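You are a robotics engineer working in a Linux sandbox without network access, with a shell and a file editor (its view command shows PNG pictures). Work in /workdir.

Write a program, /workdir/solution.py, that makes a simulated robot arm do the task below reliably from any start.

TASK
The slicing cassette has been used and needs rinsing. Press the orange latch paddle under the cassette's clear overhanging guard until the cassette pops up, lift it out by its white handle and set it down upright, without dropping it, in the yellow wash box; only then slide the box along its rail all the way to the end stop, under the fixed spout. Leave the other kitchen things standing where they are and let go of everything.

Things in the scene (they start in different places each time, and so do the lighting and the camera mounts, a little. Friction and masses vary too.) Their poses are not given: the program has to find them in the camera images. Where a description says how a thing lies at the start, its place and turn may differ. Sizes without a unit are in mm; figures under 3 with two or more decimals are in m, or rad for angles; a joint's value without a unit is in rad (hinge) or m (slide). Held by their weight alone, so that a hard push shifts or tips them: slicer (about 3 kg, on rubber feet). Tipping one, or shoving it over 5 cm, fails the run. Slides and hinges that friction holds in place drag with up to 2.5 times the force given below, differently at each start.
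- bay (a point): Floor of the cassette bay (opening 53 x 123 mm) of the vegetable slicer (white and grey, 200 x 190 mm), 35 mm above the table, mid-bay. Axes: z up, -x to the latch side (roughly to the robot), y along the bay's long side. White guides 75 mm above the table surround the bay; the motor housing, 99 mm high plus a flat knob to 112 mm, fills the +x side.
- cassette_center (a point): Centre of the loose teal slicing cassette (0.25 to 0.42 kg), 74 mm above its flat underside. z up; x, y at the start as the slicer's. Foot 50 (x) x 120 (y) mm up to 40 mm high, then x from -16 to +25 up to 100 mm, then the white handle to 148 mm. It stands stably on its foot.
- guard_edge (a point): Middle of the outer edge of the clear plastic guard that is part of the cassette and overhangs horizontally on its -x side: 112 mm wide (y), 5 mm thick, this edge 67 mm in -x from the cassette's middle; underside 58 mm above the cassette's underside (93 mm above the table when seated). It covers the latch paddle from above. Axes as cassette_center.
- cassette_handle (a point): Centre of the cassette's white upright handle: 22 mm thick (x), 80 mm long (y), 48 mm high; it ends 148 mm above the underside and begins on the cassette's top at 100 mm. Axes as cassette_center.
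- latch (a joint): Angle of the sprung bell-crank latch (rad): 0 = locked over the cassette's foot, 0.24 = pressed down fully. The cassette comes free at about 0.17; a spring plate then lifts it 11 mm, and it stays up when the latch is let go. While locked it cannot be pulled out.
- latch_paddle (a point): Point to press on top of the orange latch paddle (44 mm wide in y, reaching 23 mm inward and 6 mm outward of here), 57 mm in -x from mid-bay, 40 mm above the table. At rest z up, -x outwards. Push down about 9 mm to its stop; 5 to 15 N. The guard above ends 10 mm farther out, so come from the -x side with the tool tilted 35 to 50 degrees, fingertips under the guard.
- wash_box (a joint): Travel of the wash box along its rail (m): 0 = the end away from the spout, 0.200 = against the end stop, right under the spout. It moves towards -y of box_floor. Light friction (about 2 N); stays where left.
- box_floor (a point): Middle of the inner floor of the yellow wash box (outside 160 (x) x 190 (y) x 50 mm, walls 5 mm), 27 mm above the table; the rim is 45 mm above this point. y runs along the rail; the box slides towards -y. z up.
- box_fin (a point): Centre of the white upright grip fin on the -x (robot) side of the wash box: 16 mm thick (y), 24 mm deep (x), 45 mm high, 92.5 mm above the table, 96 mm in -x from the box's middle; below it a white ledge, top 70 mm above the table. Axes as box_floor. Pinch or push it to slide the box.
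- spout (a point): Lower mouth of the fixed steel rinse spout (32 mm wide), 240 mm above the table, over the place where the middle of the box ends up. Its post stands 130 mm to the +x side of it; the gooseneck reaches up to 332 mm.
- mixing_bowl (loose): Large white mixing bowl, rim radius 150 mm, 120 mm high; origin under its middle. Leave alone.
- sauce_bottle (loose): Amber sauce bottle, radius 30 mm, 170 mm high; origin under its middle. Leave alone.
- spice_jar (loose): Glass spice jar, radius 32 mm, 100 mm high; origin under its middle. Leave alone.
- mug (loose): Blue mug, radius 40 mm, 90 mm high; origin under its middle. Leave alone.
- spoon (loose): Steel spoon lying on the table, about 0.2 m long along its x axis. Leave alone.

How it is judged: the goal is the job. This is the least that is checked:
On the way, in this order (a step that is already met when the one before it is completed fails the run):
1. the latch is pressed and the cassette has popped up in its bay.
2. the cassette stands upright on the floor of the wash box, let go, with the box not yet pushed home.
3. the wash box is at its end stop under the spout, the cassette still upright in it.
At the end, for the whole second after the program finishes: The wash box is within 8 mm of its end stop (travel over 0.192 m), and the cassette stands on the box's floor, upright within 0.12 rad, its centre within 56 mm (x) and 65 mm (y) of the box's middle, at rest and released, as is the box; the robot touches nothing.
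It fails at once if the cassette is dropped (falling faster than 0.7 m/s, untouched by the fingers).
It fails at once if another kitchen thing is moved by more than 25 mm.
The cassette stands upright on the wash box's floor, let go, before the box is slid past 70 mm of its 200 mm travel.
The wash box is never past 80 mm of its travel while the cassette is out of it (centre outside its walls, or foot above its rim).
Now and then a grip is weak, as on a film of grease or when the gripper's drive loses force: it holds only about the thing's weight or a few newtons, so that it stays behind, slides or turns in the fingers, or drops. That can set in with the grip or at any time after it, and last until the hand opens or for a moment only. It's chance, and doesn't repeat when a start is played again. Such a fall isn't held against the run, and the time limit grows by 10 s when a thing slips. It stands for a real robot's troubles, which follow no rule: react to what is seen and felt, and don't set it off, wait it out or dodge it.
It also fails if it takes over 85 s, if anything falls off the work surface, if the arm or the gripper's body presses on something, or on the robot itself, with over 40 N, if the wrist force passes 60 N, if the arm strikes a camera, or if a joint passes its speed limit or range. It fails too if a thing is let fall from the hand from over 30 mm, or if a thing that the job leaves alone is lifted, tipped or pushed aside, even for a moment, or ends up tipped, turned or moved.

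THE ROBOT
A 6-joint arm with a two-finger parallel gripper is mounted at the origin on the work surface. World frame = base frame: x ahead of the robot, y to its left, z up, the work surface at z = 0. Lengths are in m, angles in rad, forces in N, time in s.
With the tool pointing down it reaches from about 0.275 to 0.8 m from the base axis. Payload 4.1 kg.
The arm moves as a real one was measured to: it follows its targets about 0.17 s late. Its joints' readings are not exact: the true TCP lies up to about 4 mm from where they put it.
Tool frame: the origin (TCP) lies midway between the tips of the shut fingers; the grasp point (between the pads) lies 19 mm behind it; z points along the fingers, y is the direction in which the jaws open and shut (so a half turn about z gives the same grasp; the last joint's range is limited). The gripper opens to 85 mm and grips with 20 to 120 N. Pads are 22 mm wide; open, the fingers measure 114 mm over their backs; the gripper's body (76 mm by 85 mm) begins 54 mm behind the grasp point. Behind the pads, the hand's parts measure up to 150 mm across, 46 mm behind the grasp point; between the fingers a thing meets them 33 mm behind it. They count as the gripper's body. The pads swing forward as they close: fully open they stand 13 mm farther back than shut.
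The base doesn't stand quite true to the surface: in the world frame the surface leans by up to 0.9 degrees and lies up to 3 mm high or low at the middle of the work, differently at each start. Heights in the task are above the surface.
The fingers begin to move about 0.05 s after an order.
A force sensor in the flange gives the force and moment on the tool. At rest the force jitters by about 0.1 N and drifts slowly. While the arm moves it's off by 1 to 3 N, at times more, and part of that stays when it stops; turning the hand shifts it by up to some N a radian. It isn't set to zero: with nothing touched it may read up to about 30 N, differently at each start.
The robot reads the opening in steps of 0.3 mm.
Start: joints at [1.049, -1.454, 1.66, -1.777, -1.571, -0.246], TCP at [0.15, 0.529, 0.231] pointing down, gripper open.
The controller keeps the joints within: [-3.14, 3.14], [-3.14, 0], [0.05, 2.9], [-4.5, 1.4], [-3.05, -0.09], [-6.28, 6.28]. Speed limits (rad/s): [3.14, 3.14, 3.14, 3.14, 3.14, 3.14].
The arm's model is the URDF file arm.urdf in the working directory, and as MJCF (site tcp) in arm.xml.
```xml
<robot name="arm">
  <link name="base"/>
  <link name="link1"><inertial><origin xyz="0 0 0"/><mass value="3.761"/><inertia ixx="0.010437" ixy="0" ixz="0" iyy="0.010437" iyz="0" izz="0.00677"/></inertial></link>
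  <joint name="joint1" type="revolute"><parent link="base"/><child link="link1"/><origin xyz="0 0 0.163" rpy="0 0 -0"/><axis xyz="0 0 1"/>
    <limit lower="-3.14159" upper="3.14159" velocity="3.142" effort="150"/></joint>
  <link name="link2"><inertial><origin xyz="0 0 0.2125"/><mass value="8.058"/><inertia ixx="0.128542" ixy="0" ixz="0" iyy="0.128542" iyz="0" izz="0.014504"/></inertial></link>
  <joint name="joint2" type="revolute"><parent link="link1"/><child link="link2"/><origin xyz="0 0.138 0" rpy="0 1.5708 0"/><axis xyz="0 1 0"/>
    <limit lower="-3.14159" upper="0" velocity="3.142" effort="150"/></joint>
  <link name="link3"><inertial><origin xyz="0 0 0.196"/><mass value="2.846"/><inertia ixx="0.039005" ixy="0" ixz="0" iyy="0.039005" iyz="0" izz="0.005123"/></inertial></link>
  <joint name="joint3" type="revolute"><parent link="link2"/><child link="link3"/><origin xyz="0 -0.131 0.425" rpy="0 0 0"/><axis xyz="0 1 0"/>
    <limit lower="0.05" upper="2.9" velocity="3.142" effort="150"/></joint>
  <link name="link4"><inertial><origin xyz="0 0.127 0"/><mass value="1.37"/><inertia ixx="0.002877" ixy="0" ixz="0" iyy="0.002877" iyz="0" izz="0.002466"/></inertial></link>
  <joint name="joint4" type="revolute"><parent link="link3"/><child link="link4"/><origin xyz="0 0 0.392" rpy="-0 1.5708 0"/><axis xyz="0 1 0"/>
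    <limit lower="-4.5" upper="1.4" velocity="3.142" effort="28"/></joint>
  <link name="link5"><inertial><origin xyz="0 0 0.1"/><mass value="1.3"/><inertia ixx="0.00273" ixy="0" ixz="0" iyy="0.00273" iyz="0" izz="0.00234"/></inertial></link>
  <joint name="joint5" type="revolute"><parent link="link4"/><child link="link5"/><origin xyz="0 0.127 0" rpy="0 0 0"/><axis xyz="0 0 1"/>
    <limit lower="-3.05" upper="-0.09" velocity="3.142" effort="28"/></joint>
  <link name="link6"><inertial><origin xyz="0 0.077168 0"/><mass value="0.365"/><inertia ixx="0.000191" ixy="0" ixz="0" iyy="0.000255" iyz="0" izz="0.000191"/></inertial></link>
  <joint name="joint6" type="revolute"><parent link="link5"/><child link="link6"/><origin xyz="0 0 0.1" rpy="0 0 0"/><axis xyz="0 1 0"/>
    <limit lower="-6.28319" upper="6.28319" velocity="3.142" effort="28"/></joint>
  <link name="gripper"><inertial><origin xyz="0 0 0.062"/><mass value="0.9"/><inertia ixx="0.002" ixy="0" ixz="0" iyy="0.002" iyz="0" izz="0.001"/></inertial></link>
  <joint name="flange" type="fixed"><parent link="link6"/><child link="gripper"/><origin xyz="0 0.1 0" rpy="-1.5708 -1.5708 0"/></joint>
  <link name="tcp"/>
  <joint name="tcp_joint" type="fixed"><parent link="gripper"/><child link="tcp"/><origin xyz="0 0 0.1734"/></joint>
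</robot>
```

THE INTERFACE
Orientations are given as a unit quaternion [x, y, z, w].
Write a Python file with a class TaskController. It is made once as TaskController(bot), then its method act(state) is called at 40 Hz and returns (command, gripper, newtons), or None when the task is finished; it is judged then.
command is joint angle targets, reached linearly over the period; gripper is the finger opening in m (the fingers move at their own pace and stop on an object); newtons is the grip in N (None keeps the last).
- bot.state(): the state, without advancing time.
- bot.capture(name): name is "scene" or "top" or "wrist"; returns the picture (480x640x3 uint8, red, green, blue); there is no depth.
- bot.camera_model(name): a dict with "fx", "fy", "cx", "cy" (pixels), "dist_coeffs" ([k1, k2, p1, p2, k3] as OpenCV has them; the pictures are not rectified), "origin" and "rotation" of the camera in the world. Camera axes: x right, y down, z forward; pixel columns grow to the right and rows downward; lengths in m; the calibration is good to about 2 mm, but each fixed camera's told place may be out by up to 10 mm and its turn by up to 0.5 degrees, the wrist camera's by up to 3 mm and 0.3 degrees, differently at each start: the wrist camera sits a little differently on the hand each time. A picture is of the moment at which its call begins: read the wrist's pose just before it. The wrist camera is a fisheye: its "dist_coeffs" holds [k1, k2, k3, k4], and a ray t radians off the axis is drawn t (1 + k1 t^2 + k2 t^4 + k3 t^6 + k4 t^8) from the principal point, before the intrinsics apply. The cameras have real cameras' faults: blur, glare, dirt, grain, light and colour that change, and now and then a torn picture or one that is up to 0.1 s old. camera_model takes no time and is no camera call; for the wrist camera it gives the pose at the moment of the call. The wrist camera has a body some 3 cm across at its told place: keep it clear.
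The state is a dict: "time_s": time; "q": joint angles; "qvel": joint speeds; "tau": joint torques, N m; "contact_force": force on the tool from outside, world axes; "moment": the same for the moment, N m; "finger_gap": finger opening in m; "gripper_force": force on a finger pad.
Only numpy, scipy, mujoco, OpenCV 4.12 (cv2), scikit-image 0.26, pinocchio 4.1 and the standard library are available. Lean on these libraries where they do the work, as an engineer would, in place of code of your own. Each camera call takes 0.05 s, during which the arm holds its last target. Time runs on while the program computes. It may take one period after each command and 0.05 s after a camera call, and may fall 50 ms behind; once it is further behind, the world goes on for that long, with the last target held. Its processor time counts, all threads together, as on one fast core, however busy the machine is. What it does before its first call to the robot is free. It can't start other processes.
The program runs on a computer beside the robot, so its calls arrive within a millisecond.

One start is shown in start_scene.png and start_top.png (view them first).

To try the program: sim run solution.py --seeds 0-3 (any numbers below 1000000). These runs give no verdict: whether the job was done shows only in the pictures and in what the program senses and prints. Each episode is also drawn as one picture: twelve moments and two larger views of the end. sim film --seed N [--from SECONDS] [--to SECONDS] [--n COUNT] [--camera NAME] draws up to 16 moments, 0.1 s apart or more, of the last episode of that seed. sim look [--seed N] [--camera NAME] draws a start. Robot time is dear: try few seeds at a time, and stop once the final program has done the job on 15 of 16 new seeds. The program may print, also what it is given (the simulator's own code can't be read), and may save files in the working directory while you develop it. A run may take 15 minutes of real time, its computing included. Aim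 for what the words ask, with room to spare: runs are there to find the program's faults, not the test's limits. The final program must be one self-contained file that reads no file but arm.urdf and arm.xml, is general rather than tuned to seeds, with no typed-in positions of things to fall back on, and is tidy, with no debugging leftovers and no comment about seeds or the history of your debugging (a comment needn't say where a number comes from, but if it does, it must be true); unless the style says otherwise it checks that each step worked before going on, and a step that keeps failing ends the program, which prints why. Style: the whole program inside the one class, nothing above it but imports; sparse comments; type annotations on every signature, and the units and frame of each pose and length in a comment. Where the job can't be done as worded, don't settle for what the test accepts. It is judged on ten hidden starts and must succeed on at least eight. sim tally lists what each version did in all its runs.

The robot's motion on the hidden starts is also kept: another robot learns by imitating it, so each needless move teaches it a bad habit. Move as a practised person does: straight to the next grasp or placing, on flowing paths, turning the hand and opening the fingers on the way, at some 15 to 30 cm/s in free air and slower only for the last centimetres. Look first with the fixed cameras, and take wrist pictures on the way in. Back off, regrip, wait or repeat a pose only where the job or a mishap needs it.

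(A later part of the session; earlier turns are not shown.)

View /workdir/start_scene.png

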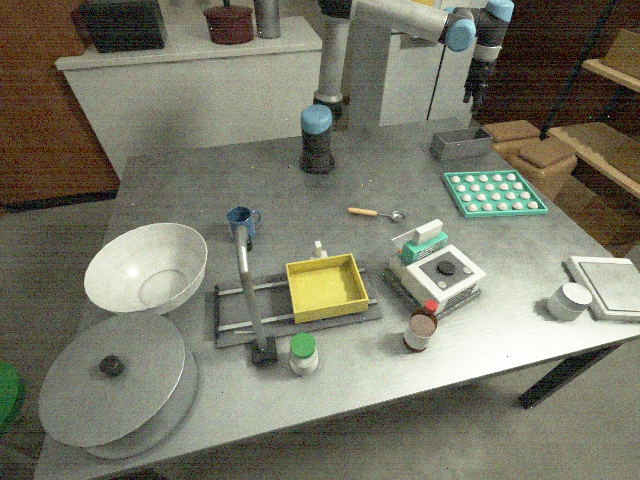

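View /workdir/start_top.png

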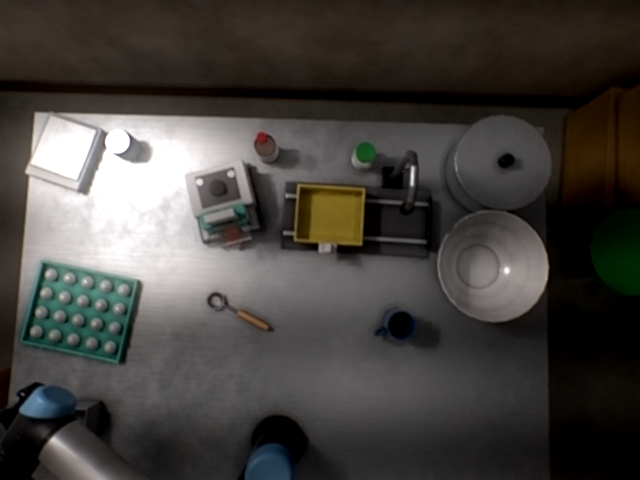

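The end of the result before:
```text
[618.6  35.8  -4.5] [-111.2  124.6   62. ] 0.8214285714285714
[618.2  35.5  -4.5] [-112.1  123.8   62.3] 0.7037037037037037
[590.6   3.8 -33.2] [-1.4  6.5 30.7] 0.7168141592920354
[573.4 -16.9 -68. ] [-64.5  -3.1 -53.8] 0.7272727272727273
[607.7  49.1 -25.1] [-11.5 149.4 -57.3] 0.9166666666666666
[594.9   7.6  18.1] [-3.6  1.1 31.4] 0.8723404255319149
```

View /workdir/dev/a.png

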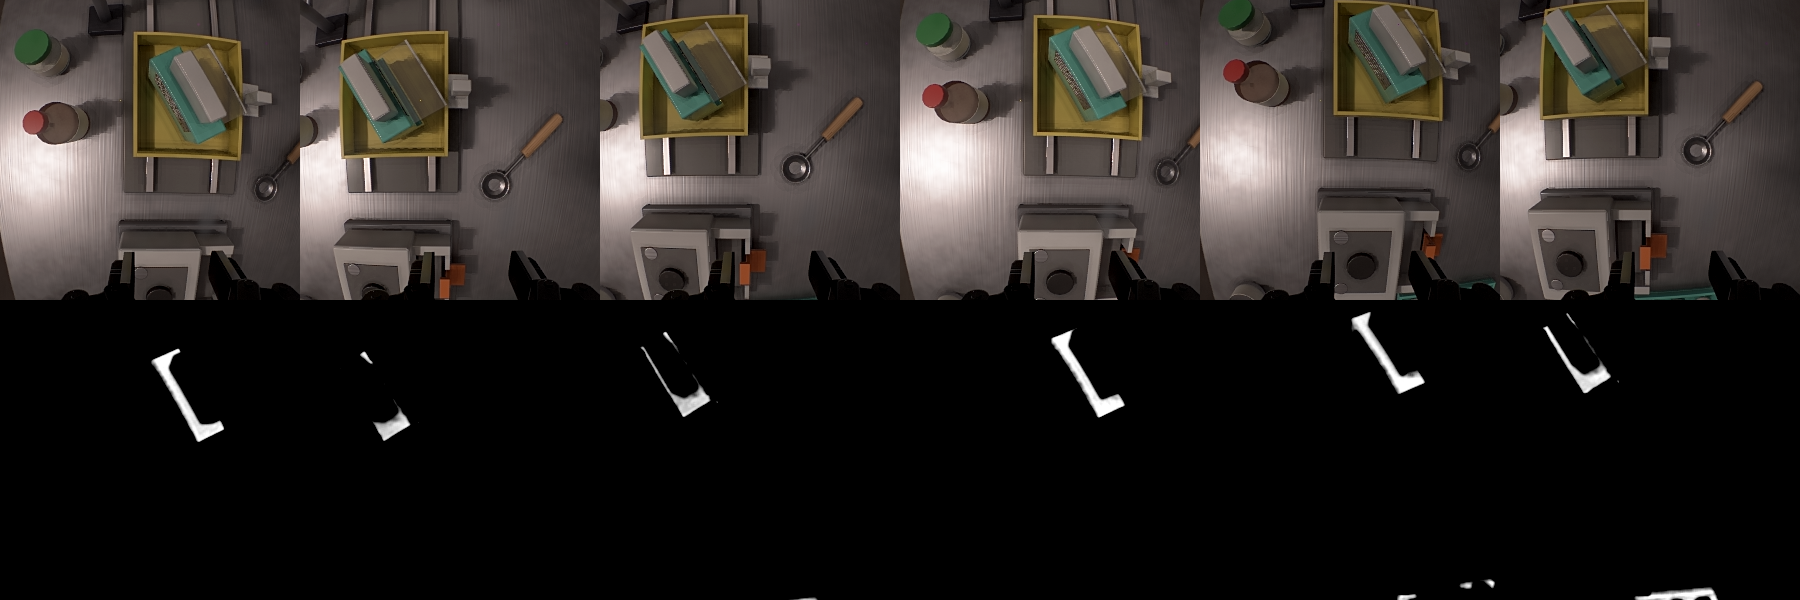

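```bash
cd /workdir; export OMP_NUM_THREADS=1; PYTHONPATH=dev python3 - <<'E'
from ed import *
rep("def tint(self, view: SimpleNamespace, colour: int)","def tint(self, view: SimpleNamespace, colour: int, strictness: float = 2.0)")
rep("(along - 2 * np.abs(across) - 3) / (0.1 * light + 8)","(along - strictness * (np.abs(across) + 1.5)) / (0.1 * light + 4 * strictness)")
rep("self.tint(view, self.TEAL)[","self.tint(view, self.TEAL, 1.1)[")
E
python3 dev/t6.py 8 9 10 12 13 14 16 18 19 20 21 22 23| grep -v "^ "| cut -c1-70; sed -n '432,$p' solution.py
```

```text
8 [569.8 115.   -3.1] [1.4 0.2 0.4] 0.88 in slicer [ -84.3 -176.5    0
9 [557.2 202.4  14.1] [ -6.8 -55.2  -9.7] 0.87 in slicer [-87.1 -79.3 
10 [620.  -46.8  64.6] [-70.7   3.5  -4. ] 0.85 in slicer [ -43.1 -205
12 [647.3 204.7  29.6] [-24.4  -3.6  -6.5] 0.34 in slicer [  86.  -215
13 [564.8 161.9  20.8] [0.5 1.  8.7] 0.68 in slicer [  -6.9 -160.7   2
14 [597.   21.7   3.6] [-5.1  0.2  2.1] 0.88 in slicer [ -88.8 -186.3 
16 [476.4 119.5  16.7] [ 21.7 -49.   41.7] 0.85 in slicer [-103.3  -12
18 [594.    2.2   4.4] [-3.9 -0.5 13. ] 0.94 in slicer [ -73.9 -119.5 
19 [ 592.  -121.6   81.8] [77.8 10.5 13.5] 0.93 in slicer [-127.2 -308
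20 [631.5 157.6  19.9] [ 40.   77.6 -43.1] 0.93 in slicer [  86.1 -123
21 [592.8  15.7  23.7] [-0.   0.7 31.7] 0.84 in slicer [  61.1 -302.2 
22 [622.4 216.7  69.1] [48.9 16.1  1.7] 0.93 in slicer [ 42.7 -99.8  7
23 [555.3 169.3  15.3] [  8.8 -46.6  19.1] 0.92 in slicer [-68.4 -71.7
        local = np.linalg.inv(self.slicer) @ self.cassette  # m, slicer frame
        return local[2, 2] > np.cos(0.12) and np.all(np.abs(local[:3, 3] - (0, 0, 0.042)) < 0.014)

    def popped(self) -> bool:
        return (np.linalg.inv(self.slicer) @ self.cassette)[2, 3] > self.BAY_FLOOR + self.POP / 2

    def in_box(self) -> bool:
        local = np.linalg.inv(self.box) @ self.cassette  # m, box frame
        off_middle = np.abs(local[:3, 3] - (0, 0, self.BOX_FLOOR))
        return local[2, 2] > np.cos(0.09) and np.all(off_middle < (0.052, 0.06, 0.009))

    @staticmethod
    def handle_width(grip: np.ndarray) -> float:
        """Size (m) of the handle between the jaws of `grip` (tool pose, cassette frame)."""
        return 0.022 if abs(grip[0, 1]) > 0.7 else 0.08

    def carry_height(self, pick: np.ndarray) -> float:
        """World z (m) of the TCP that takes the foot from `pick` over the slicer, and the bottle if near."""
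        route = np.linspace(self.cassette[:2, 3], self.box[:2, 3])
        near = np.linalg.norm(route - self.bottle[:2, 3], axis=1).min() < (0.1 if self.in_bay() else 0.16)
        return max(self.slicer[2, 3] + self.GRIP_HEIGHT + (0.195 if near else 0.12), pick[2, 3] + 0.05)

    def plan_grip(self) -> tuple[np.ndarray, np.ndarray]:
        """The tool's pose in the cassette frame, and the cassette's final pose in the box frame (m)."""
        if self.in_bay():
            return self.hand((0, 0, self.GRIP_HEIGHT), spin=np.pi / 2), self.pose((0.008, 0.005, self.BOX_FLOOR))
        options = []
        for quarter, lean, flip, yaw in product(range(4), np.radians(range(0, 91, 15)), (0, np.pi), range(4)):
            pads = self.pose(turn=(0, 0, quarter * np.pi / 2)) @ self.hand((0, 0, 0.128), lean, flip)
            outward = 0.022 * np.sin(lean) * (quarter % 2)
            grip = self.pose(-outward * pads[:3, 2] * (1, 1, 0)) @ pads @ self.pose((0, 0, 0.012 - outward / 2))
            stand = self.pose((0.008, 0.005, self.BOX_FLOOR), (0, 0, yaw * np.pi / 2))
            pick, put = self.cassette @ grip, self.box @ stand @ grip
            turning = sum(np.linalg.norm(self.difference(pose, self.goal)[3:]) for pose in (pick, put))
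            cost = pick[2, 2] + put[2, 2] + 0.1 * turning + 20 * self.handle_width(grip) + 0.1 * (yaw % 2)
            if pick[2, 2] < -0.4:
                options.append((cost, grip, stand))
        for _, grip, stand in sorted(options, key=itemgetter(0)):
            if self.reachable(grip, stand):
                return grip, stand
        raise self.Failure("the cassette lies where its handle cannot be reached")

    def reachable(self, grip: np.ndarray, stand: np.ndarray) -> bool:
        """Whether the arm has room all the way for a choice of `plan_grip`."""
        hand = self.shape(self.hand_blocks(min(self.handle_width(grip) + self.FINGER_ROOM, self.WIDEST)))
        obstacles = [*self.fixtures(), (self.spout_shape, self.box @ self.pose((0, -self.way, 0))),
                     (self.bottle_shape, self.bottle), (self.jar_shape, self.jar)]
        pick, put, back = self.cassette @ grip, self.box @ stand @ grip, self.pose((0, 0, -self.STANDOFF))
        for tool in (pick, put):
            guard = (self.guard_shape, tool @ np.linalg.inv(grip))
            if self.clearance(self.transform(tool, hand.points), [*obstacles, guard]) < 0.004:
                return False
        raised = [self.pose((0, 0, self.carry_height(pick) - tool[2, 3])) @ tool for tool in (pick, put)]
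        route = [self.goal, pick @ back, pick, *raised, put, put @ back, self.at_fin(0.016, 0.19)]
        joints = self.joints
        for start, goal in zip(route, route[1:]):
            for joints in self.joint_path(start, goal, joints)[1:]:
                tool = self.tool_pose(joints)
                arm = np.linspace(self.data.xpos[3:-1], self.data.xpos[4:], 6).reshape(-1, 3)
                if (np.abs(joints - self.model.jnt_range.T).min() < 0.18 or self.clearance(arm, obstacles) < 0.06
                        or self.clearance(self.transform(tool, hand.points[::3]), obstacles) < 0.004):
                    return False
            if np.abs(self.difference(goal, tool)).max() > 0.002:
                return False
        return True

    def clearance(self, points: np.ndarray, bodies: Sequence[tuple]) -> float:
        """Least signed distance (m) from world points to the table and to (shape, world pose) bodies."""
        least = self.transform(np.linalg.inv(self.box), points)[:, 2].min()
        for shape, pose in bodies:
            local = self.transform(np.linalg.inv(pose), points)[:, None]
            outside = np.maximum(shape.low - local, local - shape.high)
            distance = np.linalg.norm(np.maximum(outside, 0), axis=2) + np.minimum(outside.max(axis=2), 0)
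            least = min(least, distance.min())
        return least

    # ---- motion ----

    def now(self) -> float:
        return self.bot.state()["time_s"]

    def tool_pose(self, joints: np.ndarray) -> np.ndarray:
        """World pose of the TCP (m) at joint angles (rad)."""
        self.data.qpos[:] = joints
        mujoco.mj_kinematics(self.model, self.data)
        pose = self.pose(self.data.site("tcp").xpos)
        pose[:3, :3] = self.data.site("tcp").xmat.reshape(3, 3)
        return pose

    def solve(self, pose: np.ndarray, joints: np.ndarray) -> np.ndarray:
        """Joint angles (rad) close to `joints` that put the TCP at the world pose (m)."""
        jacobian = np.zeros((6, 6))
        for _ in range(3):
            error = self.difference(pose, self.tool_pose(joints))
            mujoco.mj_comPos(self.model, self.data)
            mujoco.mj_jacSite(self.model, self.data, jacobian[:3], jacobian[3:], self.model.site("tcp").id)
            joints = joints + jacobian.T @ np.linalg.solve(jacobian @ jacobian.T + 1e-5 * np.eye(6), error)
        return np.clip(joints, *self.model.jnt_range.T)

    def joint_path(self, start: np.ndarray, goal: np.ndarray, joints: np.ndarray) -> np.ndarray:
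        """Joint angles (rad) along the straight way between two world poses (m), beginning near `joints`."""
        path = [joints]
        for step in np.linspace(0, self.difference(goal, start), 6):
            path.append(self.solve(self.stepped(start, step), path[-1]))
        return np.array(path[1:])

    def hand(self, xyz: Sequence[float], lean: float = 0.0, spin: float = 0.0) -> np.ndarray:
        """Tool pose at xyz (m, a thing's frame): pointing down, spun on its axis, leaning to -x (rad)."""
        return self.pose(xyz, Rotation.from_euler("YXZ", (-lean, np.pi, spin)).as_rotvec())

    def go(self, goal: np.ndarray, seconds: Optional[float] = None, steady: bool = False) -> float:
        """Start a stroke to a world pose (m). Strokes add up, so overlapping ones round their corner."""
        step = self.difference(goal, self.goal)
        if seconds is None:
            swing = np.abs(np.diff(self.joint_path(self.goal, goal, self.joints), axis=0)).sum(axis=0).max()
            seconds = max(0.5, 0.2 + np.linalg.norm(step[:3]) / 0.22, swing / self.JOINT_SPEED)
        self.strokes.append(SimpleNamespace(start=self.now(), seconds=seconds, step=step, steady=steady))
        self.goal = goal
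        self.finish = max(stroke.start + stroke.seconds for stroke in self.strokes)
        return seconds

    def correct(self, goal: np.ndarray) -> None:
        """Bend the running strokes so that they end at a new world pose (m)."""
        self.go(goal, max(self.remaining(), 0.2))

    def target(self, time: float) -> np.ndarray:
        """World pose (m) that the strokes ask for at a time."""
        pose = self.origin
        for stroke in list(self.strokes):
            done = min((time - stroke.start) / stroke.seconds, 1.0)
            pose = self.stepped(pose, stroke.step * (done if stroke.steady else (1 - np.cos(np.pi * done)) / 2))
            if done == 1.0 and stroke is self.strokes[0]:
                self.origin = pose
                self.strokes.pop(0)
        return pose

    def remaining(self) -> float:
        """Time until the strokes end; negative afterwards."""
        return self.finish - self.now()

    def wait(self, remaining: float, newtons: float = np.inf) -> Generator:
        """Move on until `remaining` s are left; halt and return False on a bump above `newtons`."""
        while self.remaining() > remaining:
            yield
            if self.bump() > newtons:
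                self.halt()
                return False
        return True

    def halt(self, gently: bool = False) -> None:
        """Drop the strokes and hold the place where the arm is, or gently run out to its last target."""
        here = self.target(self.now()) if gently else self.tool_pose(self.state["q"])
        self.strokes.clear()
        self.origin = self.goal = here
        self.finish = self.now()

    def resting_force(self) -> np.ndarray:
        """The sensor's reading (N, world axes) over the last half second, as its zero."""
        return np.median(self.forces, axis=0)

    def bump(self) -> float:
        """How far the force (N) has just jumped."""
        return float(np.linalg.norm(self.forces[-1] - self.resting_force()))

    def feel(self, direction: np.ndarray, distance: float, newtons: float) -> Generator:
        """Creep up to `distance` m along a world direction; return whether something stopped the hand."""
        self.go(self.pose(distance * direction) @ self.goal, distance / 0.02, steady=True)
        while self.remaining() > -self.LAG:
            yield
            if (self.resting_force() - self.forces[-1]) @ direction > newtons:
                self.halt()
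                return True
        return False

    # ---- geometry ----

    @staticmethod
    def pose(xyz: Sequence[float] = (0, 0, 0), turn: Sequence[float] = (0, 0, 0)) -> np.ndarray:
        """Pose from a position (m) and a rotation vector (rad), both in the parent frame."""
        matrix = np.eye(4)
        matrix[:3, :3] = cv2.Rodrigues(np.array(turn, float))[0]
        matrix[:3, 3] = xyz
        return matrix

    @staticmethod
    def transform(pose: np.ndarray, points: Any) -> np.ndarray:
        """Points (m) from the pose's own frame into its parent frame."""
        return np.asarray(points) @ pose[:3, :3].T + pose[:3, 3]

    @staticmethod
    def difference(goal: np.ndarray, start: np.ndarray) -> np.ndarray:
        """Step from one pose to another: shift (m) and rotation vector (rad), parent axes."""
        turn = Rotation.from_matrix(goal[:3, :3] @ start[:3, :3].T).as_rotvec()
        return np.r_[goal[:3, 3] - start[:3, 3], turn]

    def stepped(self, start: np.ndarray, step: np.ndarray) -> np.ndarray:
        """Pose reached by a step as `difference` gives it."""
        goal = self.pose(start[:3, 3] + step[:3], step[3:])
        goal[:3, :3] = goal[:3, :3] @ start[:3, :3]
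        return goal

    @staticmethod
    def shape(blocks: Sequence[tuple], spacing: float = 0.008, axes: Sequence[int] = (0, 1, 2)) -> SimpleNamespace:
        """Blocks in m, with points `spacing` m apart on the edges along `axes`; the thing's own frame."""
        table = np.array(blocks, float)
        low, high = table[:, 0:6:2] / 1000, table[:, 1:6:2] / 1000
        points, tangents = [], []
        for (lo, hi), axis, corner in product(zip(low, high), axes, product((0, 1), repeat=3)):
            count = int((hi - lo)[axis] / spacing)
            if count and not corner[axis]:
                along = np.outer((np.arange(count) + 0.5) / count, np.eye(3)[axis] * (hi - lo))
                points.append(np.where(corner, hi, lo) + along)
                tangents.append(np.tile(np.eye(3)[axis], (count, 1)))
        return SimpleNamespace(low=low, high=high, colour=table[:, 6].astype(int),
                               points=np.vstack(points), tangents=np.vstack(tangents))

    def middle(self, poses: Sequence[np.ndarray]) -> np.ndarray:
        """Median of nearby poses (m, any one frame)."""
        return self.stepped(poses[0], np.median([self.difference(pose, poses[0]) for pose in poses], axis=0))

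    # ---- vision ----

    def look(self, name: str) -> SimpleNamespace:
        """A picture with its lens, and the world poses (m) of the camera and the tool."""
        model, state = self.bot.camera_model(name), self.bot.state()
        image = cv2.transform(self.bot.capture(name).astype(np.float32), self.OPPONENT)
        tool = self.tool_pose(state["q"])
        return SimpleNamespace(
            image=image, fisheye=name == "wrist", distortion=np.array(model["dist_coeffs"], float),
            matrix=np.array([[model["fx"], 0, model["cx"]], [0, model["fy"], model["cy"]], [0, 0, 1]]),
            frame=self.pose(model["origin"], Rotation.from_quat(model["rotation"]).as_rotvec()),
            tool=tool, hand=[(self.shape(self.hand_blocks(state["finger_gap"]), 0.1), tool)])

    def glance(self) -> Generator:
        """Wrist picture on the move; the target held meanwhile is sent ahead so the arm keeps its pace."""
        yield self.PERIOD
        return self.look("wrist")

    def hand_blocks(self, gap: float) -> list[tuple]:
        """Fingers, linkage, body and camera as blocks (mm, tool frame), the pads `gap` m apart."""
        pad = 500 * gap
        blocks = [(-11, 11, pad, pad + 14.5, -50, 0), (-11, 11, -pad - 14.5, -pad, -50, 0),
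                  (-18, 18, -72, 72, -110, -50), (-38, 38, -43, 43, -170, -73), (60, 106, -46, 0, -165, -119)]
        return [(*block, self.DARK) for block in blocks]

    def project(self, view: SimpleNamespace, points: np.ndarray) -> tuple[np.ndarray, np.ndarray]:
        """Pixels of world points (m), and their derivatives (pixels per m, world axes)."""
        local = self.transform(np.linalg.inv(view.frame), points).reshape(-1, 1, 3)
        lens = cv2.fisheye if view.fisheye else cv2
        pixels, slope = lens.projectPoints(local, np.zeros(3), np.zeros(3), view.matrix, view.distortion)
        slope = slope[:, 11:14] if view.fisheye else slope[:, 3:6]
        pixels[local[..., 2] < 0.01] = -1
< truncated lines 266-281 >
...iew.frame[:3, 3] - pose[:3, 3]) @ pose[:3, :3]
            local = (pose[:3, :3].T @ rays.T + 1e-12).astype(np.float32)
            a = (shape.low - eye).T.astype(np.float32, order="C")[..., None] / local[:, None]
            b = (shape.high - eye).T.astype(np.float32, order="C")[..., None] / local[:, None]
            faces = np.minimum(a, b)
            enter, leave = faces.max(axis=0), np.maximum(a, b).min(axis=0)
            enter[(enter > leave) | (enter < 0)] = np.inf
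            hit = np.flatnonzero(enter.min(axis=0) < depth)
            block = enter[:, hit].argmin(axis=0)
            depth[hit], colour[hit] = enter[block, hit], shape.colour[block]
            facing[hit] = np.abs(local[faces[:, block, hit].argmax(axis=0), hit])
        return depth, colour, facing

    def paint(self, colour: np.ndarray, facing: np.ndarray) -> np.ndarray:
        """Expected brightness and hue of what `cast` met; an edge-on face mostly mirrors its surroundings."""
        own = np.where(facing < 0.22, 0.3, 1.0).astype(np.float32)[:, None]
        return (own * self.PALETTE[colour] + (1 - own) * self.PALETTE[self.UNKNOWN]) @ self.OPPONENT.T

    def outline(self, view: SimpleNamespace, shape: SimpleNamespace, pose: np.ndarray,
                others: Sequence[tuple]) -> Optional[tuple]:
        """Visible edges: points (m, own frame), normals in the picture and the colour change across them."""
        bodies = [(shape, pose), *others, *view.hand]
        world, tangents = self.transform(pose, shape.points), shape.tangents @ pose[:3, :3].T
        distance = np.linalg.norm(world - view.frame[:3, 3], axis=1)
        sight = (world - view.frame[:3, 3]) / distance[:, None]
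        pixels, slope = self.project(view, world)
        seen = self.cast(view, sight, bodies)[0] > distance - 0.001
        seen &= np.all((pixels > 5) & (pixels < (634, 474)), axis=1)
        # Thin out foreshortened edges, so that each counts by its length in the picture.
        seen &= np.arange(len(seen)) * 0.618 % 1 < np.linalg.norm(np.cross(sight, tangents), axis=1)
        if not seen.any():
            return None
        along = np.einsum("nij,nj->ni", slope[seen], tangents[seen])
        normals = along[:, ::-1] * (1, -1) / np.linalg.norm(along, axis=1, keepdims=True)
        behind, ahead = (self.cast(view, self.rays(view, pixels[seen] + side * normals), bodies)[1:]
                         for side in (-1, 1))
        change = self.paint(*ahead) - self.paint(*behind)
        edge = np.linalg.norm(change, axis=1) > 21
        if view.fisheye:  # only the wrist camera is near enough to make out creases
            edge |= (behind[0] == ahead[0]) & (np.abs(behind[1] - ahead[1]) > 0.1)
        if edge.sum() < 20:
            return None
        # Hue survives glare and shadow better than brightness does.
        change[np.abs(change[:, 1:]).sum(axis=1) > 10, 0] = 0
        change /= np.maximum(np.linalg.norm(change, axis=1, keepdims=True), 21)
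        return shape.points[seen][edge], normals[edge], change[edge]

    @staticmethod
    def edge_strength(view: SimpleNamespace, pixels: np.ndarray, normals: np.ndarray,
                      change: np.ndarray, offsets: np.ndarray) -> np.ndarray:
        """How strongly an edge shows at each offset (pixels) along the normals."""
        grid = (pixels[:, None] + offsets[:, None] * normals[:, None]).astype(np.float32)
        strips = cv2.remap(view.image, grid, None, cv2.INTER_LINEAR, borderMode=cv2.BORDER_REPLICATE)
        pitch = offsets[1] - offsets[0]
        profiles = np.stack([np.einsum("nkc,nc->nk", strips, change), strips[..., 0]])
        expected, shade = gaussian_filter1d(profiles, 0.9 / pitch, order=1, mode="nearest") / pitch
        exposure = np.clip(strips[..., 0].mean() / 140, 0.25, 1)
        return (np.maximum(expected, 0) + 0.3 * np.abs(shade)) / exposure

    def fit(self, view: SimpleNamespace, shape: SimpleNamespace, guess: np.ndarray, spread: Sequence[float],
            others: Sequence[tuple] = ()) -> tuple[np.ndarray, float]:
        """World pose that lays the shape's edges on the picture's, and the share of edges that agree.

        `spread` is the doubt in the guess along (m) and about (rad) the shape's own axes.
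        """
        scale = np.kron(np.eye(2), guess[:3, :3]) * spread
        trials = np.random.default_rng(0).normal(size=(600, 6)) * np.linspace(0, 1.5, 600)[:, None] ** 0.5
        state, share = np.zeros(6), 0.0
        for reach in (30, 12, 6, 4, 3, 2.5):
            pose = self.stepped(guess, scale @ state)
            if reach in (30, 6):
                outline = self.outline(view, shape, pose, others)
                if outline is None:
                    return guess, 0.0
                points, normals, change = outline
                rows = np.arange(len(points))
            lever = points @ pose[:3, :3].T
            pixels, slope = self.project(view, lever + pose[:3, 3])
            across = np.einsum("ni,nij->nj", normals, slope)
            jacobian = np.c_[across, np.cross(lever, across)] @ scale
            offsets = np.linspace(-reach, reach, 41)
            strength = self.edge_strength(view, pixels, normals, change, offsets)
            if reach > 6:
                steps = trials * reach / 30
                votes = gaussian_filter1d(np.sqrt(strength), 1.5)
                cells = np.clip(steps @ jacobian.T * (20 / reach) + 20.5, 0, 40).astype(int)
                state += steps[votes[rows, cells].sum(axis=1).argmax()]
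                continue
            peak = strength.argmax(axis=1)
            error, clear = offsets[peak], np.minimum(strength[rows, peak] / 6, 1)
            step = np.zeros(6)
            for width in (reach / 2, reach / 3, 0.8):
                weighted = jacobian.T * clear / (1 + ((error - jacobian @ step) / width) ** 2) ** 2 / 4
                step = np.linalg.solve(weighted @ jacobian + np.eye(6), weighted @ error - state)
            state += step
            share = float(np.mean((np.abs(error - jacobian @ step) < 1.2) & (clear > 0.3)))
        return self.stepped(guess, scale @ state), share

    def tint(self, view: SimpleNamespace, colour: int, strictness: float = 2.0) -> np.ndarray:
        """How much each pixel has the colour's hue, 0 to 1."""
        hue = self.OPPONENT[1:] @ self.PALETTE[colour]
        hue /= np.linalg.norm(hue)
        mix = np.array([[1, 0, 0], [0, hue[0], hue[1]], [0, -hue[1], hue[0]]])
        light, along, across = cv2.split(cv2.transform(cv2.blur(view.image, (3, 3)), mix))
        return np.clip((along - strictness * (np.abs(across) + 1.5)) / (0.1 * light + 4 * strictness), 0, 1)

    def on_level(self, view: SimpleNamespace, pixel: Sequence[float], height: float) -> np.ndarray:
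        """World point (m) at `height` m seen at the pixel."""
        eye, ray = view.frame[:3, 3], self.rays(view, pixel)[0]
        return eye + ray * (height - eye[2]) / ray[2]

    def search(self, view: SimpleNamespace, shape: SimpleNamespace, pixel: Sequence[int],
               anchor: Sequence[float], stances: Sequence[np.ndarray]) -> list[np.ndarray]:
        """The stances (world poses) slid to where they look most like the picture, best first.

        `anchor` (m, own frame) is the point of the shape expected near the pixel.
        """
        half, slack, weights = 50, 16, np.float32([0.3, 1, 1])
        steps = np.arange(-half, half + 1, 2)
        rays = self.rays(view, np.stack(np.meshgrid(steps, steps), axis=-1) + pixel)
        steps = np.arange(-half - slack, half + slack + 1, 2)
        grid = (np.stack(np.meshgrid(steps, steps), axis=-1) + pixel).astype(np.float32)
        patch = cv2.remap(cv2.blur(view.image, (3, 3)), grid, None, cv2.INTER_LINEAR) * weights
        found = []
        for stance in stances:
            point = self.transform(stance, anchor)
            pose = self.pose(self.on_level(view, pixel, point[2]) - point) @ stance
            drawn = self.paint(*self.cast(view, rays, [(shape, pose)])[1:]) * weights
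            likeness = cv2.matchTemplate(patch, drawn.reshape(half + 1, half + 1, 3), cv2.TM_CCOEFF_NORMED)
            _, score, _, corner = cv2.minMaxLoc(likeness)
            place = self.on_level(view, np.add(pixel, 2 * np.array(corner) - slack), point[2])
            found.append((score, self.pose(place - point) @ stance))
        return [pose for _, pose in sorted(found, key=itemgetter(0), reverse=True)]

    def locate(self, views: Sequence[SimpleNamespace], shape: SimpleNamespace, colours: Sequence[int],
               anchor: Sequence[float]) -> list[tuple]:
        """(view, world pose) for each view that shows a thing standing on the table.

        `anchor` (m, own frame) is where its colours meet.
        """
        stances = [self.pose(turn=(0, 0, yaw)) for yaw in np.linspace(-1.05, 1.05, 15)]
        for view in views:
            tints = [cv2.GaussianBlur(self.tint(view, colour), (0, 0), 20 / len(colours)) for colour in colours]
            for row, column in peak_local_max(np.prod(tints, axis=0), min_distance=15, num_peaks=4):
                guess = self.search(view, shape, (column, row), anchor, stances)[0]
                guess, share = self.fit(view, shape, guess, (0.005, 0.005, 0.0005, 0.002, 0.002, 0.07))
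                if share > 0.3:
                    fits = [(other, *self.fit(other, shape, guess, (0.012, 0.012, 0.0005, 0.002, 0.002, 0.03)))
                            for other in views]
                    if max(share for *_, share in fits) > 0.5:
                        return [(other, pose) for other, pose, share in fits if share > 0.45]
        return []

    def way_left(self, boxes: Sequence[tuple]) -> float:
        """Distance (m, box frame, along -y) to the end stop, from (view, box pose) pairs."""
        ways, votes = np.arange(0.12, 0.22, 0.001), 0.0
        for view, box in boxes:
            outline = self.outline(view, self.rail_shape, box @ self.pose((0, -0.17, 0)), [(self.box_shape, box)])
            if outline is not None:
                points, normals, change = outline
                slid = points - ways[:, None, None] * (0, 1, 0)
                strength = self.edge_strength(view, self.project(view, self.transform(box, slid))[0],
                                              np.tile(normals, (len(ways), 1)), np.tile(change, (len(ways), 1)),
                                              np.arange(-2.0, 3.0))
                votes += np.sqrt(strength[:, 2]).reshape(len(ways), -1).sum(axis=1)
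        return ways[np.argmax(votes)]

    def find_lid(self, view: SimpleNamespace, colour: int, height: float) -> np.ndarray:
        """World pose (m), on the table, of the thing near the box with a coloured lid `height` m up."""
        tint = cv2.GaussianBlur(self.tint(view, colour) * np.abs(view.image[..., 1]), (0, 0), 2)
        for row, column in peak_local_max(tint, min_distance=8, num_peaks=30):
            point = self.on_level(view, (column, row), height) * (1, 1, 0)
            if np.linalg.norm(point - self.box[:3, 3]) < 0.45 and np.linalg.norm(point - self.slicer[:3, 3]) > 0.12:
                return self.pose(point)
        return self.pose((0, 0, -1))  # not seen: under the table, where it obstructs nothing

    def fit_fallen(self, views: Sequence[SimpleNamespace], spot: np.ndarray) -> tuple[np.ndarray, float]:
        """As `fit`, for a cassette lying any way up near a world point (m)."""
        lattice = np.mgrid[20:620:4, 20:460:4]
        grid = lattice.reshape(2, -1).T
        samples, planes, offsets = [], [], []
        for view in views:
            eye, rays = view.frame[:3, 3], self.rays(view, grid)
            teal = self.tint(view, self.TEAL, 1.1)[grid[:, 1], grid[:, 0]]
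            level = eye + rays * (0.08 - eye[2]) / np.minimum(rays[:, 2:], -0.01)
            blobs = label(teal.reshape(lattice[0].shape) > 0.5, np.ones((3, 3)))[0].ravel()
            closeness = np.exp(-(np.linalg.norm((level - spot)[:, :2], axis=1) / 0.11) ** 2) * (blobs > 0)
            mine = (blobs > 0) & (blobs == np.bincount(blobs, closeness).argmax())
            if mine.sum() < 20:
                return self.cassette, 0.0
            bearing = np.median(rays[mine], axis=0)
            planes.append(np.cross(np.eye(3), bearing))
            offsets.append(planes[-1] @ eye)
            near = np.linalg.norm(rays - bearing, axis=1) < 0.42
            hidden = self.cast(view, rays[near], [*self.fixtures(), *view.hand])[0]
            samples.append((view, rays[near], hidden + 0.003, (teal[near] - 0.4) / (0.6 * mine.sum() * len(views))))
        centre = np.linalg.lstsq(np.vstack(planes), np.hstack(offsets), rcond=None)[0]
        foot = self.pose((0, 0, -0.05))  # m, the cassette frame seen from the middle of its teal body

        def mismatch(step: np.ndarray, body: np.ndarray) -> float:
            """How badly the teal body covers the teal pixels, a step away from a world pose (m)."""
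            pose, total = self.stepped(body, step) @ foot, 0.0
            for view, rays, hidden, reward in samples:
                depth, colour, _ = self.cast(view, rays, [(self.cassette_shape, pose)])
                total -= reward[(colour == self.TEAL) & (depth < hidden)].sum()
            return total

        def ranked(starts: Sequence[np.ndarray]) -> list[np.ndarray]:
            """World poses (m) of the teal body improved from `starts`, best first."""
            options = {"initial_simplex": np.vstack([np.zeros(6), np.diag([0.015] * 3 + [0.4] * 3)]), "maxfev": 120}
            found = [minimize(mismatch, np.zeros(6), (start,), "Nelder-Mead", options=options) for start in starts]
            return [self.stepped(starts[i], found[i].x) for i in np.argsort([best.fun for best in found])]

        rough = ranked([self.pose(centre - (0, 0, 0.02), turn) for turn in Rotation.create_group("O").as_rotvec()])
        # The teal body is nearly symmetric, so the best ones are also tried turned over.
        turned = [pose @ self.pose(turn=turn) for pose in rough[:4] for turn in np.pi * np.eye(3)]
        tilts = ((0, 0, 0), (-0.3, 0, 0), (0.3, 0, 0), (0, -0.95, 0), (0, 0.95, 0))
        likely = [self.pose((*centre[:2], z), tilt) for z, tilt in product((0.05, 0.09, 0.13), tilts)]
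        fits = []
        for pose in ranked(rough[:10] + turned)[:14] + ranked(ranked(likely)[:5]):
            pose, shares = pose @ foot, []
            for view, doubt in zip(2 * list(views), (0.005, 0.004, 0.002, 0.001)):
                pose, share = self.fit(view, self.cassette_shape, pose, [doubt] * 3 + [15 * doubt] * 3, self.fixtures())
                shares.append(share)
            sunk = -self.clearance(self.transform(pose, self.cassette_shape.points), self.fixtures())
            share = float(np.mean(shares[-2:]))
            cover = -mismatch(np.zeros(6), pose @ np.linalg.inv(foot))
            fits.append((share + cover - 20 * max(sunk - 0.005, 0), pose, share))
        return max(fits, key=itemgetter(0))[1:]
```

```bash
cd /workdir; export OMP_NUM_THREADS=1; PYTHONPATH=dev python3 - <<'E'
from ed import *
rep('''    def fit_fallen(self, views: Sequence[SimpleNamespace], spot: np.ndarray) -> tuple''','''    def fit_fallen(self, views: Sequence[SimpleNamespace], spot: np.ndarray,
                   strictness: float) -> tuple''')
rep("self.TEAL, 1.1)[","self.TEAL, strictness)[")
rep("        for attempt in range(self.TRIES):\n            views = []","        for attempt, strictness in enumerate((1.6, 1.1, 2.1)):\n            views = []")
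rep("self.fit_fallen(views, spot)","self.fit_fallen(views, spot, strictness)")
rep("        options = []\n","        options = []  # a fallen cassette: either way across the handle, at any lean, stood any way round\n")
rep("(quarter % 2)\n","(quarter % 2)  # m, cassette frame, towards the handle's near end\n")
E
sed -i 's/fit_fallen(ws,spot)/fit_fallen(ws,spot,1.6)/' dev/t6.py; python3 dev/t6.py 10 12 13 21 | grep -v "^ "| cut -c1-60; sim run solution.py --seeds 100-107 | sed 's/(forces.*limit)//' | grep -v printed:
```

```text
10 [621.2 -40.3  59.6] [-66.    3.3  -3.9] 0.95 in slicer [ 
12 [643.5 178.9  61.7] [-92.7   2.6  -1.4] 0.7 in slicer [  
13 [564.7 162.8   6.5] [1.4 3.  8.8] 0.7 in slicer [  -6.9 -
21 [598.4  10.7  11.1] [-2.1 -0.3 31.7] 0.67 in slicer [  66
seed 100: ran (18.74 s, 0.14 s of it while the program computed)
  peaks : {'wrist_N': 27.97, 'joint_speed': 0.59}
    The cassette has slipped in the fingers.
    The cassette is not standing in the box; taking it again.
    Done: the cassette stands in the wash box under the spout.
seed 101: ran (17.01 s, 0.11 s of it while the program computed)
  peaks : {'wrist_N': 30.87, 'joint_speed': 0.57}
    Done: the cassette stands in the wash box under the spout.
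seed 102: ran (16.32 s, 0.14 s of it while the program computed)
  peaks : {'wrist_N': 31.72, 'joint_speed': 0.58}
    Done: the cassette stands in the wash box under the spout.
seed 103: ran (17.24 s, 0.14 s of it while the program computed)
  peaks : {'wrist_N': 29.15, 'joint_speed': 0.59}
    Done: the cassette stands in the wash box under the spout.
seed 104: ran (16.57 s, 0.14 s of it while the program computed)
  peaks : {'wrist_N': 28.0, 'joint_speed': 0.57}
    Done: the cassette stands in the wash box under the spout.
seed 105: ran (16.15 s, 0.15 s of it while the program computed)
  peaks : {'wrist_N': 27.63, 'joint_speed': 0.58}
    Done: the cassette stands in the wash box under the spout.
seed 106: ran (16.87 s, 0.14 s of it while the program computed)
  peaks : {'wrist_N': 27.69, 'joint_speed': 0.58}
    Done: the cassette stands in the wash box under the spout.
seed 107: ran (16.63 s, 0.16 s of it while the program computed)
  peaks : {'wrist_N': 28.81, 'joint_speed': 0.58}
    Done: the cassette stands in the wash box under the spout.
seed 100 drawn, picture: /workdir/pics/film_71_100.png
seed 101 drawn, picture: /workdir/pics/film_71_101.png
seed 102 drawn, picture: /workdir/pics/film_71_102.png
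seed 103 drawn, picture: /workdir/pics/film_71_103.png
seed 104 drawn, picture: /workdir/pics/film_71_104.png
seed 105 drawn, picture: /workdir/pics/film_71_105.png
seed 106 drawn, picture: /workdir/pics/film_71_106.png
seed 107 drawn, picture: /workdir/pics/film_71_107.png
8 run
```

```bash
cd /workdir; sim run solution.py --seeds 108-115 | sed 's/(forces.*limit)//' | grep -v "printed:\|drawn"; python3 - <<'E'
import glob,cv2,numpy as np
ims=[]
for s in range(100,116):
    im=cv2.imread(glob.glob(f'pics/film_*_{s}.png')[0])[675:]
    t=np.hstack([im[70:340,130:400],im[100:370,730:1100]]);cv2.putText(t,str(s),(5,25),0,.8,(0,0,255),2);ims.append(t)
ims+=[ims[0]*0]*2
cv2.imwrite('dev/a.png',np.vstack([np.hstack(ims[i:i+3]) for i in range(0,18,3)]))
E
sim tally; sim film --seed 100 --from 6.5 --to 11.5 --n 16 --camera wrist
```

View /workdir/dev/a.png

```text
seed 108: ran (17.27 s, 0.15 s of it while the program computed)
  peaks : {'wrist_N': 31.32, 'joint_speed': 0.58}
    Done: the cassette stands in the wash box under the spout.
seed 109: ran (16.01 s, 0.13 s of it while the program computed)
  peaks : {'wrist_N': 29.01, 'joint_speed': 0.61}
    Done: the cassette stands in the wash box under the spout.
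seed 110: ran (16.52 s, 0.15 s of it while the program computed)
  peaks : {'wrist_N': 29.81, 'joint_speed': 0.61}
    Done: the cassette stands in the wash box under the spout.
seed 111: ran (16.61 s, 0.13 s of it while the program computed)
  peaks : {'wrist_N': 28.15, 'joint_speed': 0.58}
    Done: the cassette stands in the wash box under the spout.
seed 112: ran (16.79 s, 0.14 s of it while the program computed)
  peaks : {'wrist_N': 25.33, 'joint_speed': 0.58}
    Done: the cassette stands in the wash box under the spout.
seed 113: ran (16.47 s, 0.15 s of it while the program computed)
  peaks : {'wrist_N': 27.29, 'joint_speed': 0.57}
    Done: the cassette stands in the wash box under the spout.
seed 114: ran (16.61 s, 0.26 s of it while the program computed)
  peaks : {'wrist_N': 28.01, 'joint_speed': 0.58}
    Done: the cassette stands in the wash box under the spout.
seed 115: ran (17.02 s, 0.12 s of it while the program computed)
  peaks : {'wrist_N': 32.37, 'joint_speed': 0.58}
    Done: the cassette stands in the wash box under the spout.
8 run
version 1, dev/grab.py: 26 runs, on seeds 0-23; peak wrist force 0 N, highest fall 0 mm, largest shift of a thing to be left alone 0 mm
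version 2, dev/survey.py: 1 runs, on seeds 0; peak wrist force 1 N, highest fall 0 mm, largest shift of a thing to be left alone 0 mm
version 3, dev/logged.py: 1 runs, on seeds 0; peak wrist force 50 N, highest fall 0 mm, largest shift of a thing to be left alone 0 mm
version 4, dev/logged.py: 4 runs, on seeds 1-4; peak wrist force 0 N, highest fall 0 mm, largest shift of a thing to be left alone 0 mm
version 5, dev/logged.py: 1 runs, on seeds 1; peak wrist force 32 N, highest fall 1 mm, largest shift of a thing to be left alone 0 mm
version 6, dev/logged.py: 6 runs, on seeds 2-7; peak wrist force 32 N, highest fall 2 mm, largest shift of a thing to be left alone 0 mm
version 7, dev/logged.py: 6 runs, on seeds 8-13; peak wrist force 31 N, highest fall 62 mm, largest shift of a thing to be left alone 0 mm
version 8, dev/logged.py: 6 runs, on seeds 11,13-17; peak wrist force 32 N, highest fall 70 mm, largest shift of a thing to be left alone 0 mm
version 9, dev/logged.py: 7 runs, on seeds 8,13,16,18-21; peak wrist force 91 N, highest fall 70 mm, largest shift of a thing to be left alone 1 mm
version 10, dev/logged.py: 5 runs, on seeds 18-19,21-23; peak wrist force 30 N, highest fall 69 mm, largest shift of a thing to be left alone 0 mm
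version 11, solution.py as it stands: 16 runs, on seeds 100-115; peak wrist force 32 N, highest fall 2 mm, largest shift of a thing to be left alone 0 mm
picture: /workdir/pics/part_0_100.png
```

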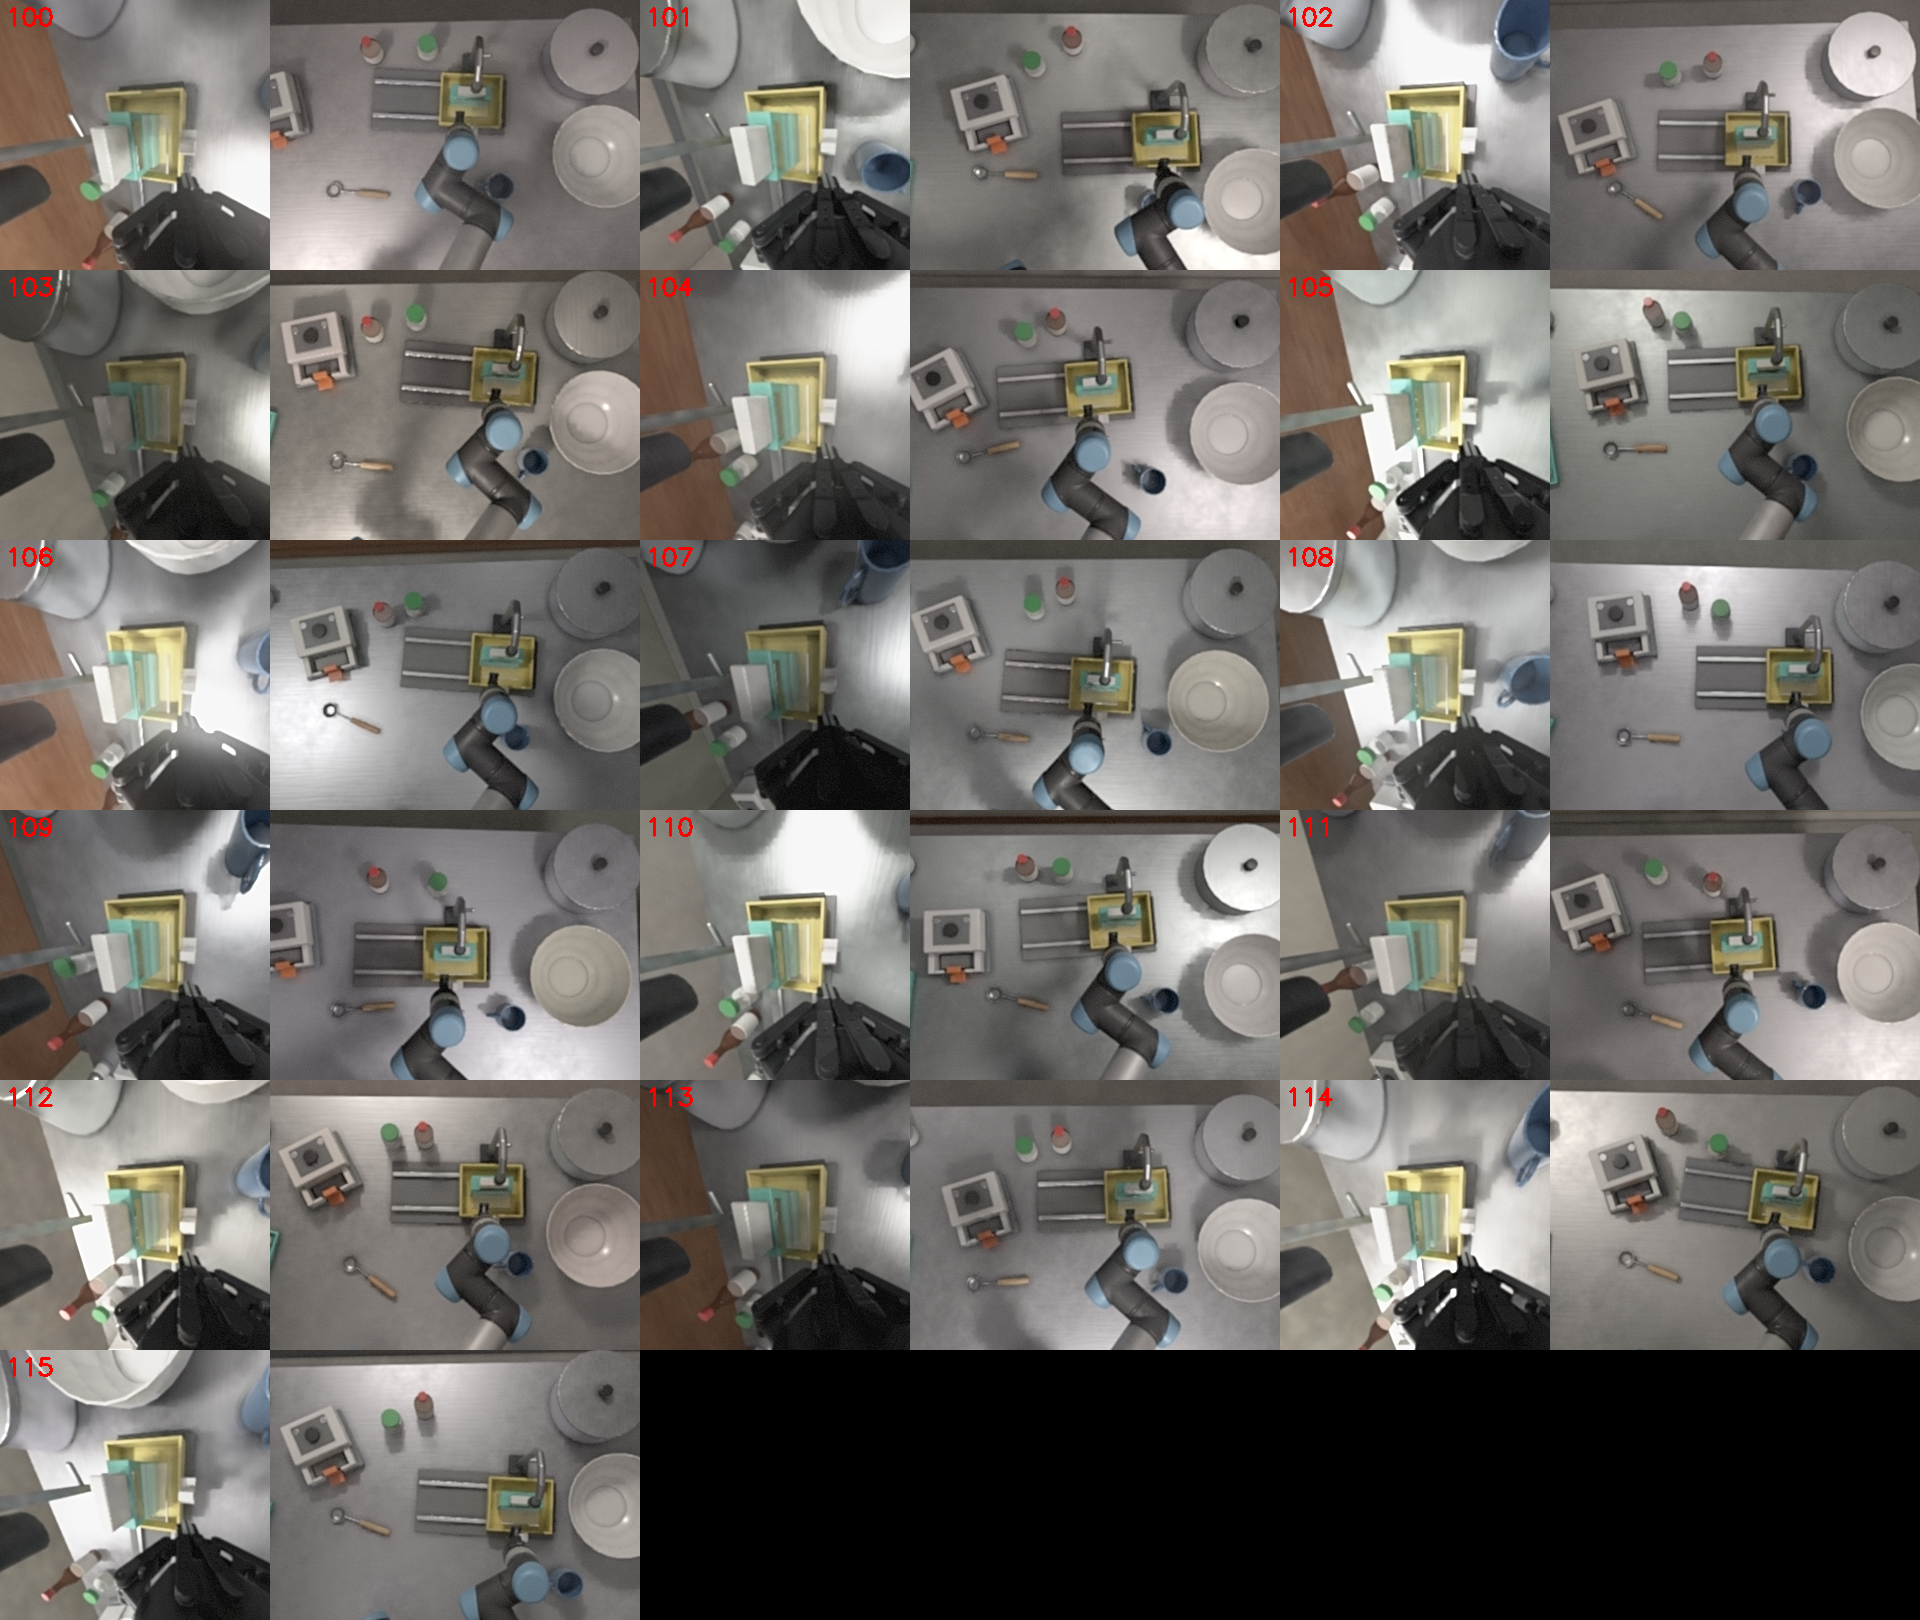

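View /workdir/pics/part_0_100.png

```bash
cd /workdir; python3 - <<'E'
import ast
t=ast.parse(open('solution.py').read());print({type(n).__name__ for n in t.body})
print([f.name for f in ast.walk(t) if isinstance(f,ast.FunctionDef) and (f.returns is None or any(a.annotation is None and a.arg!='self' for a in f.args.args))])
E
grep -n -i "seed\|WAY\"\|pickle\|open(" solution.py; wc -l solution.py
```

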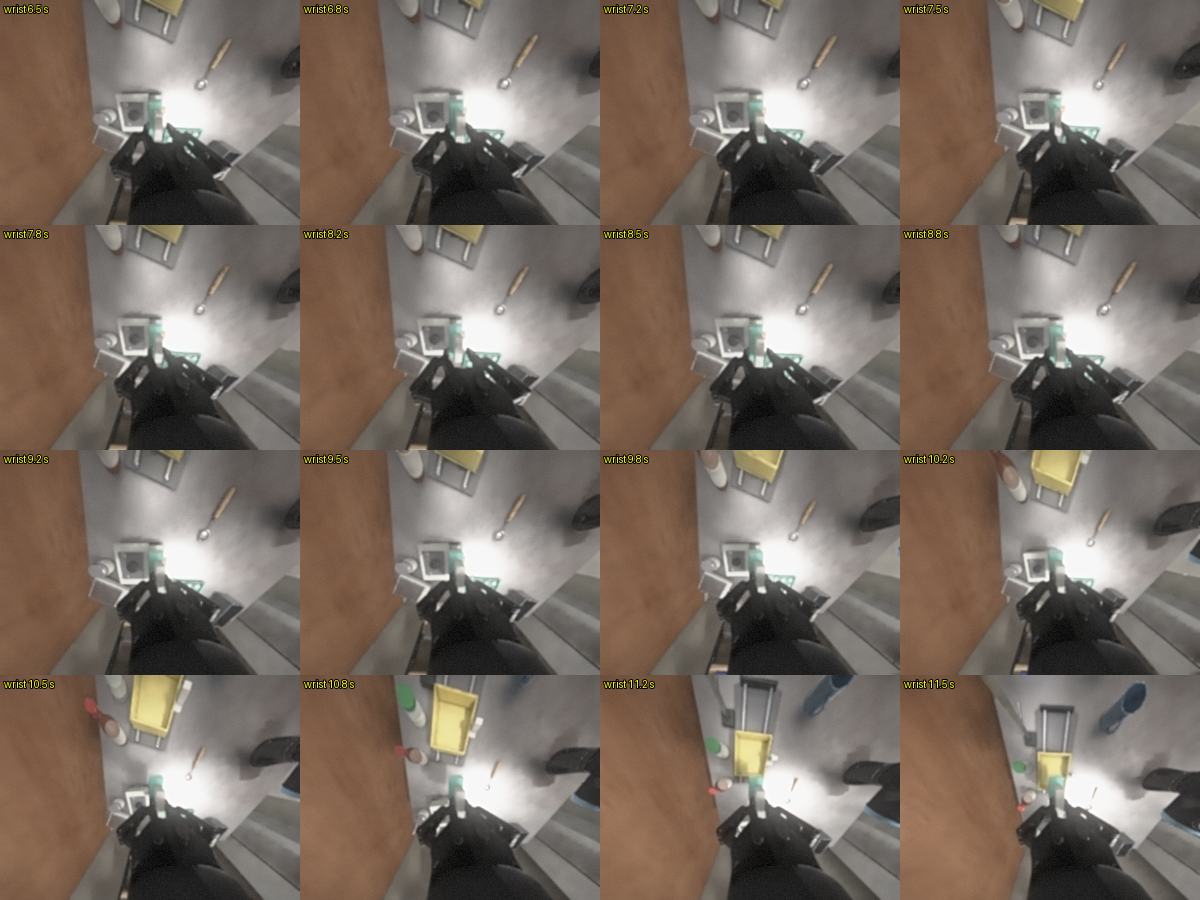

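```text
{'ClassDef', 'ImportFrom', 'Import'}
[]
928 solution.py
```

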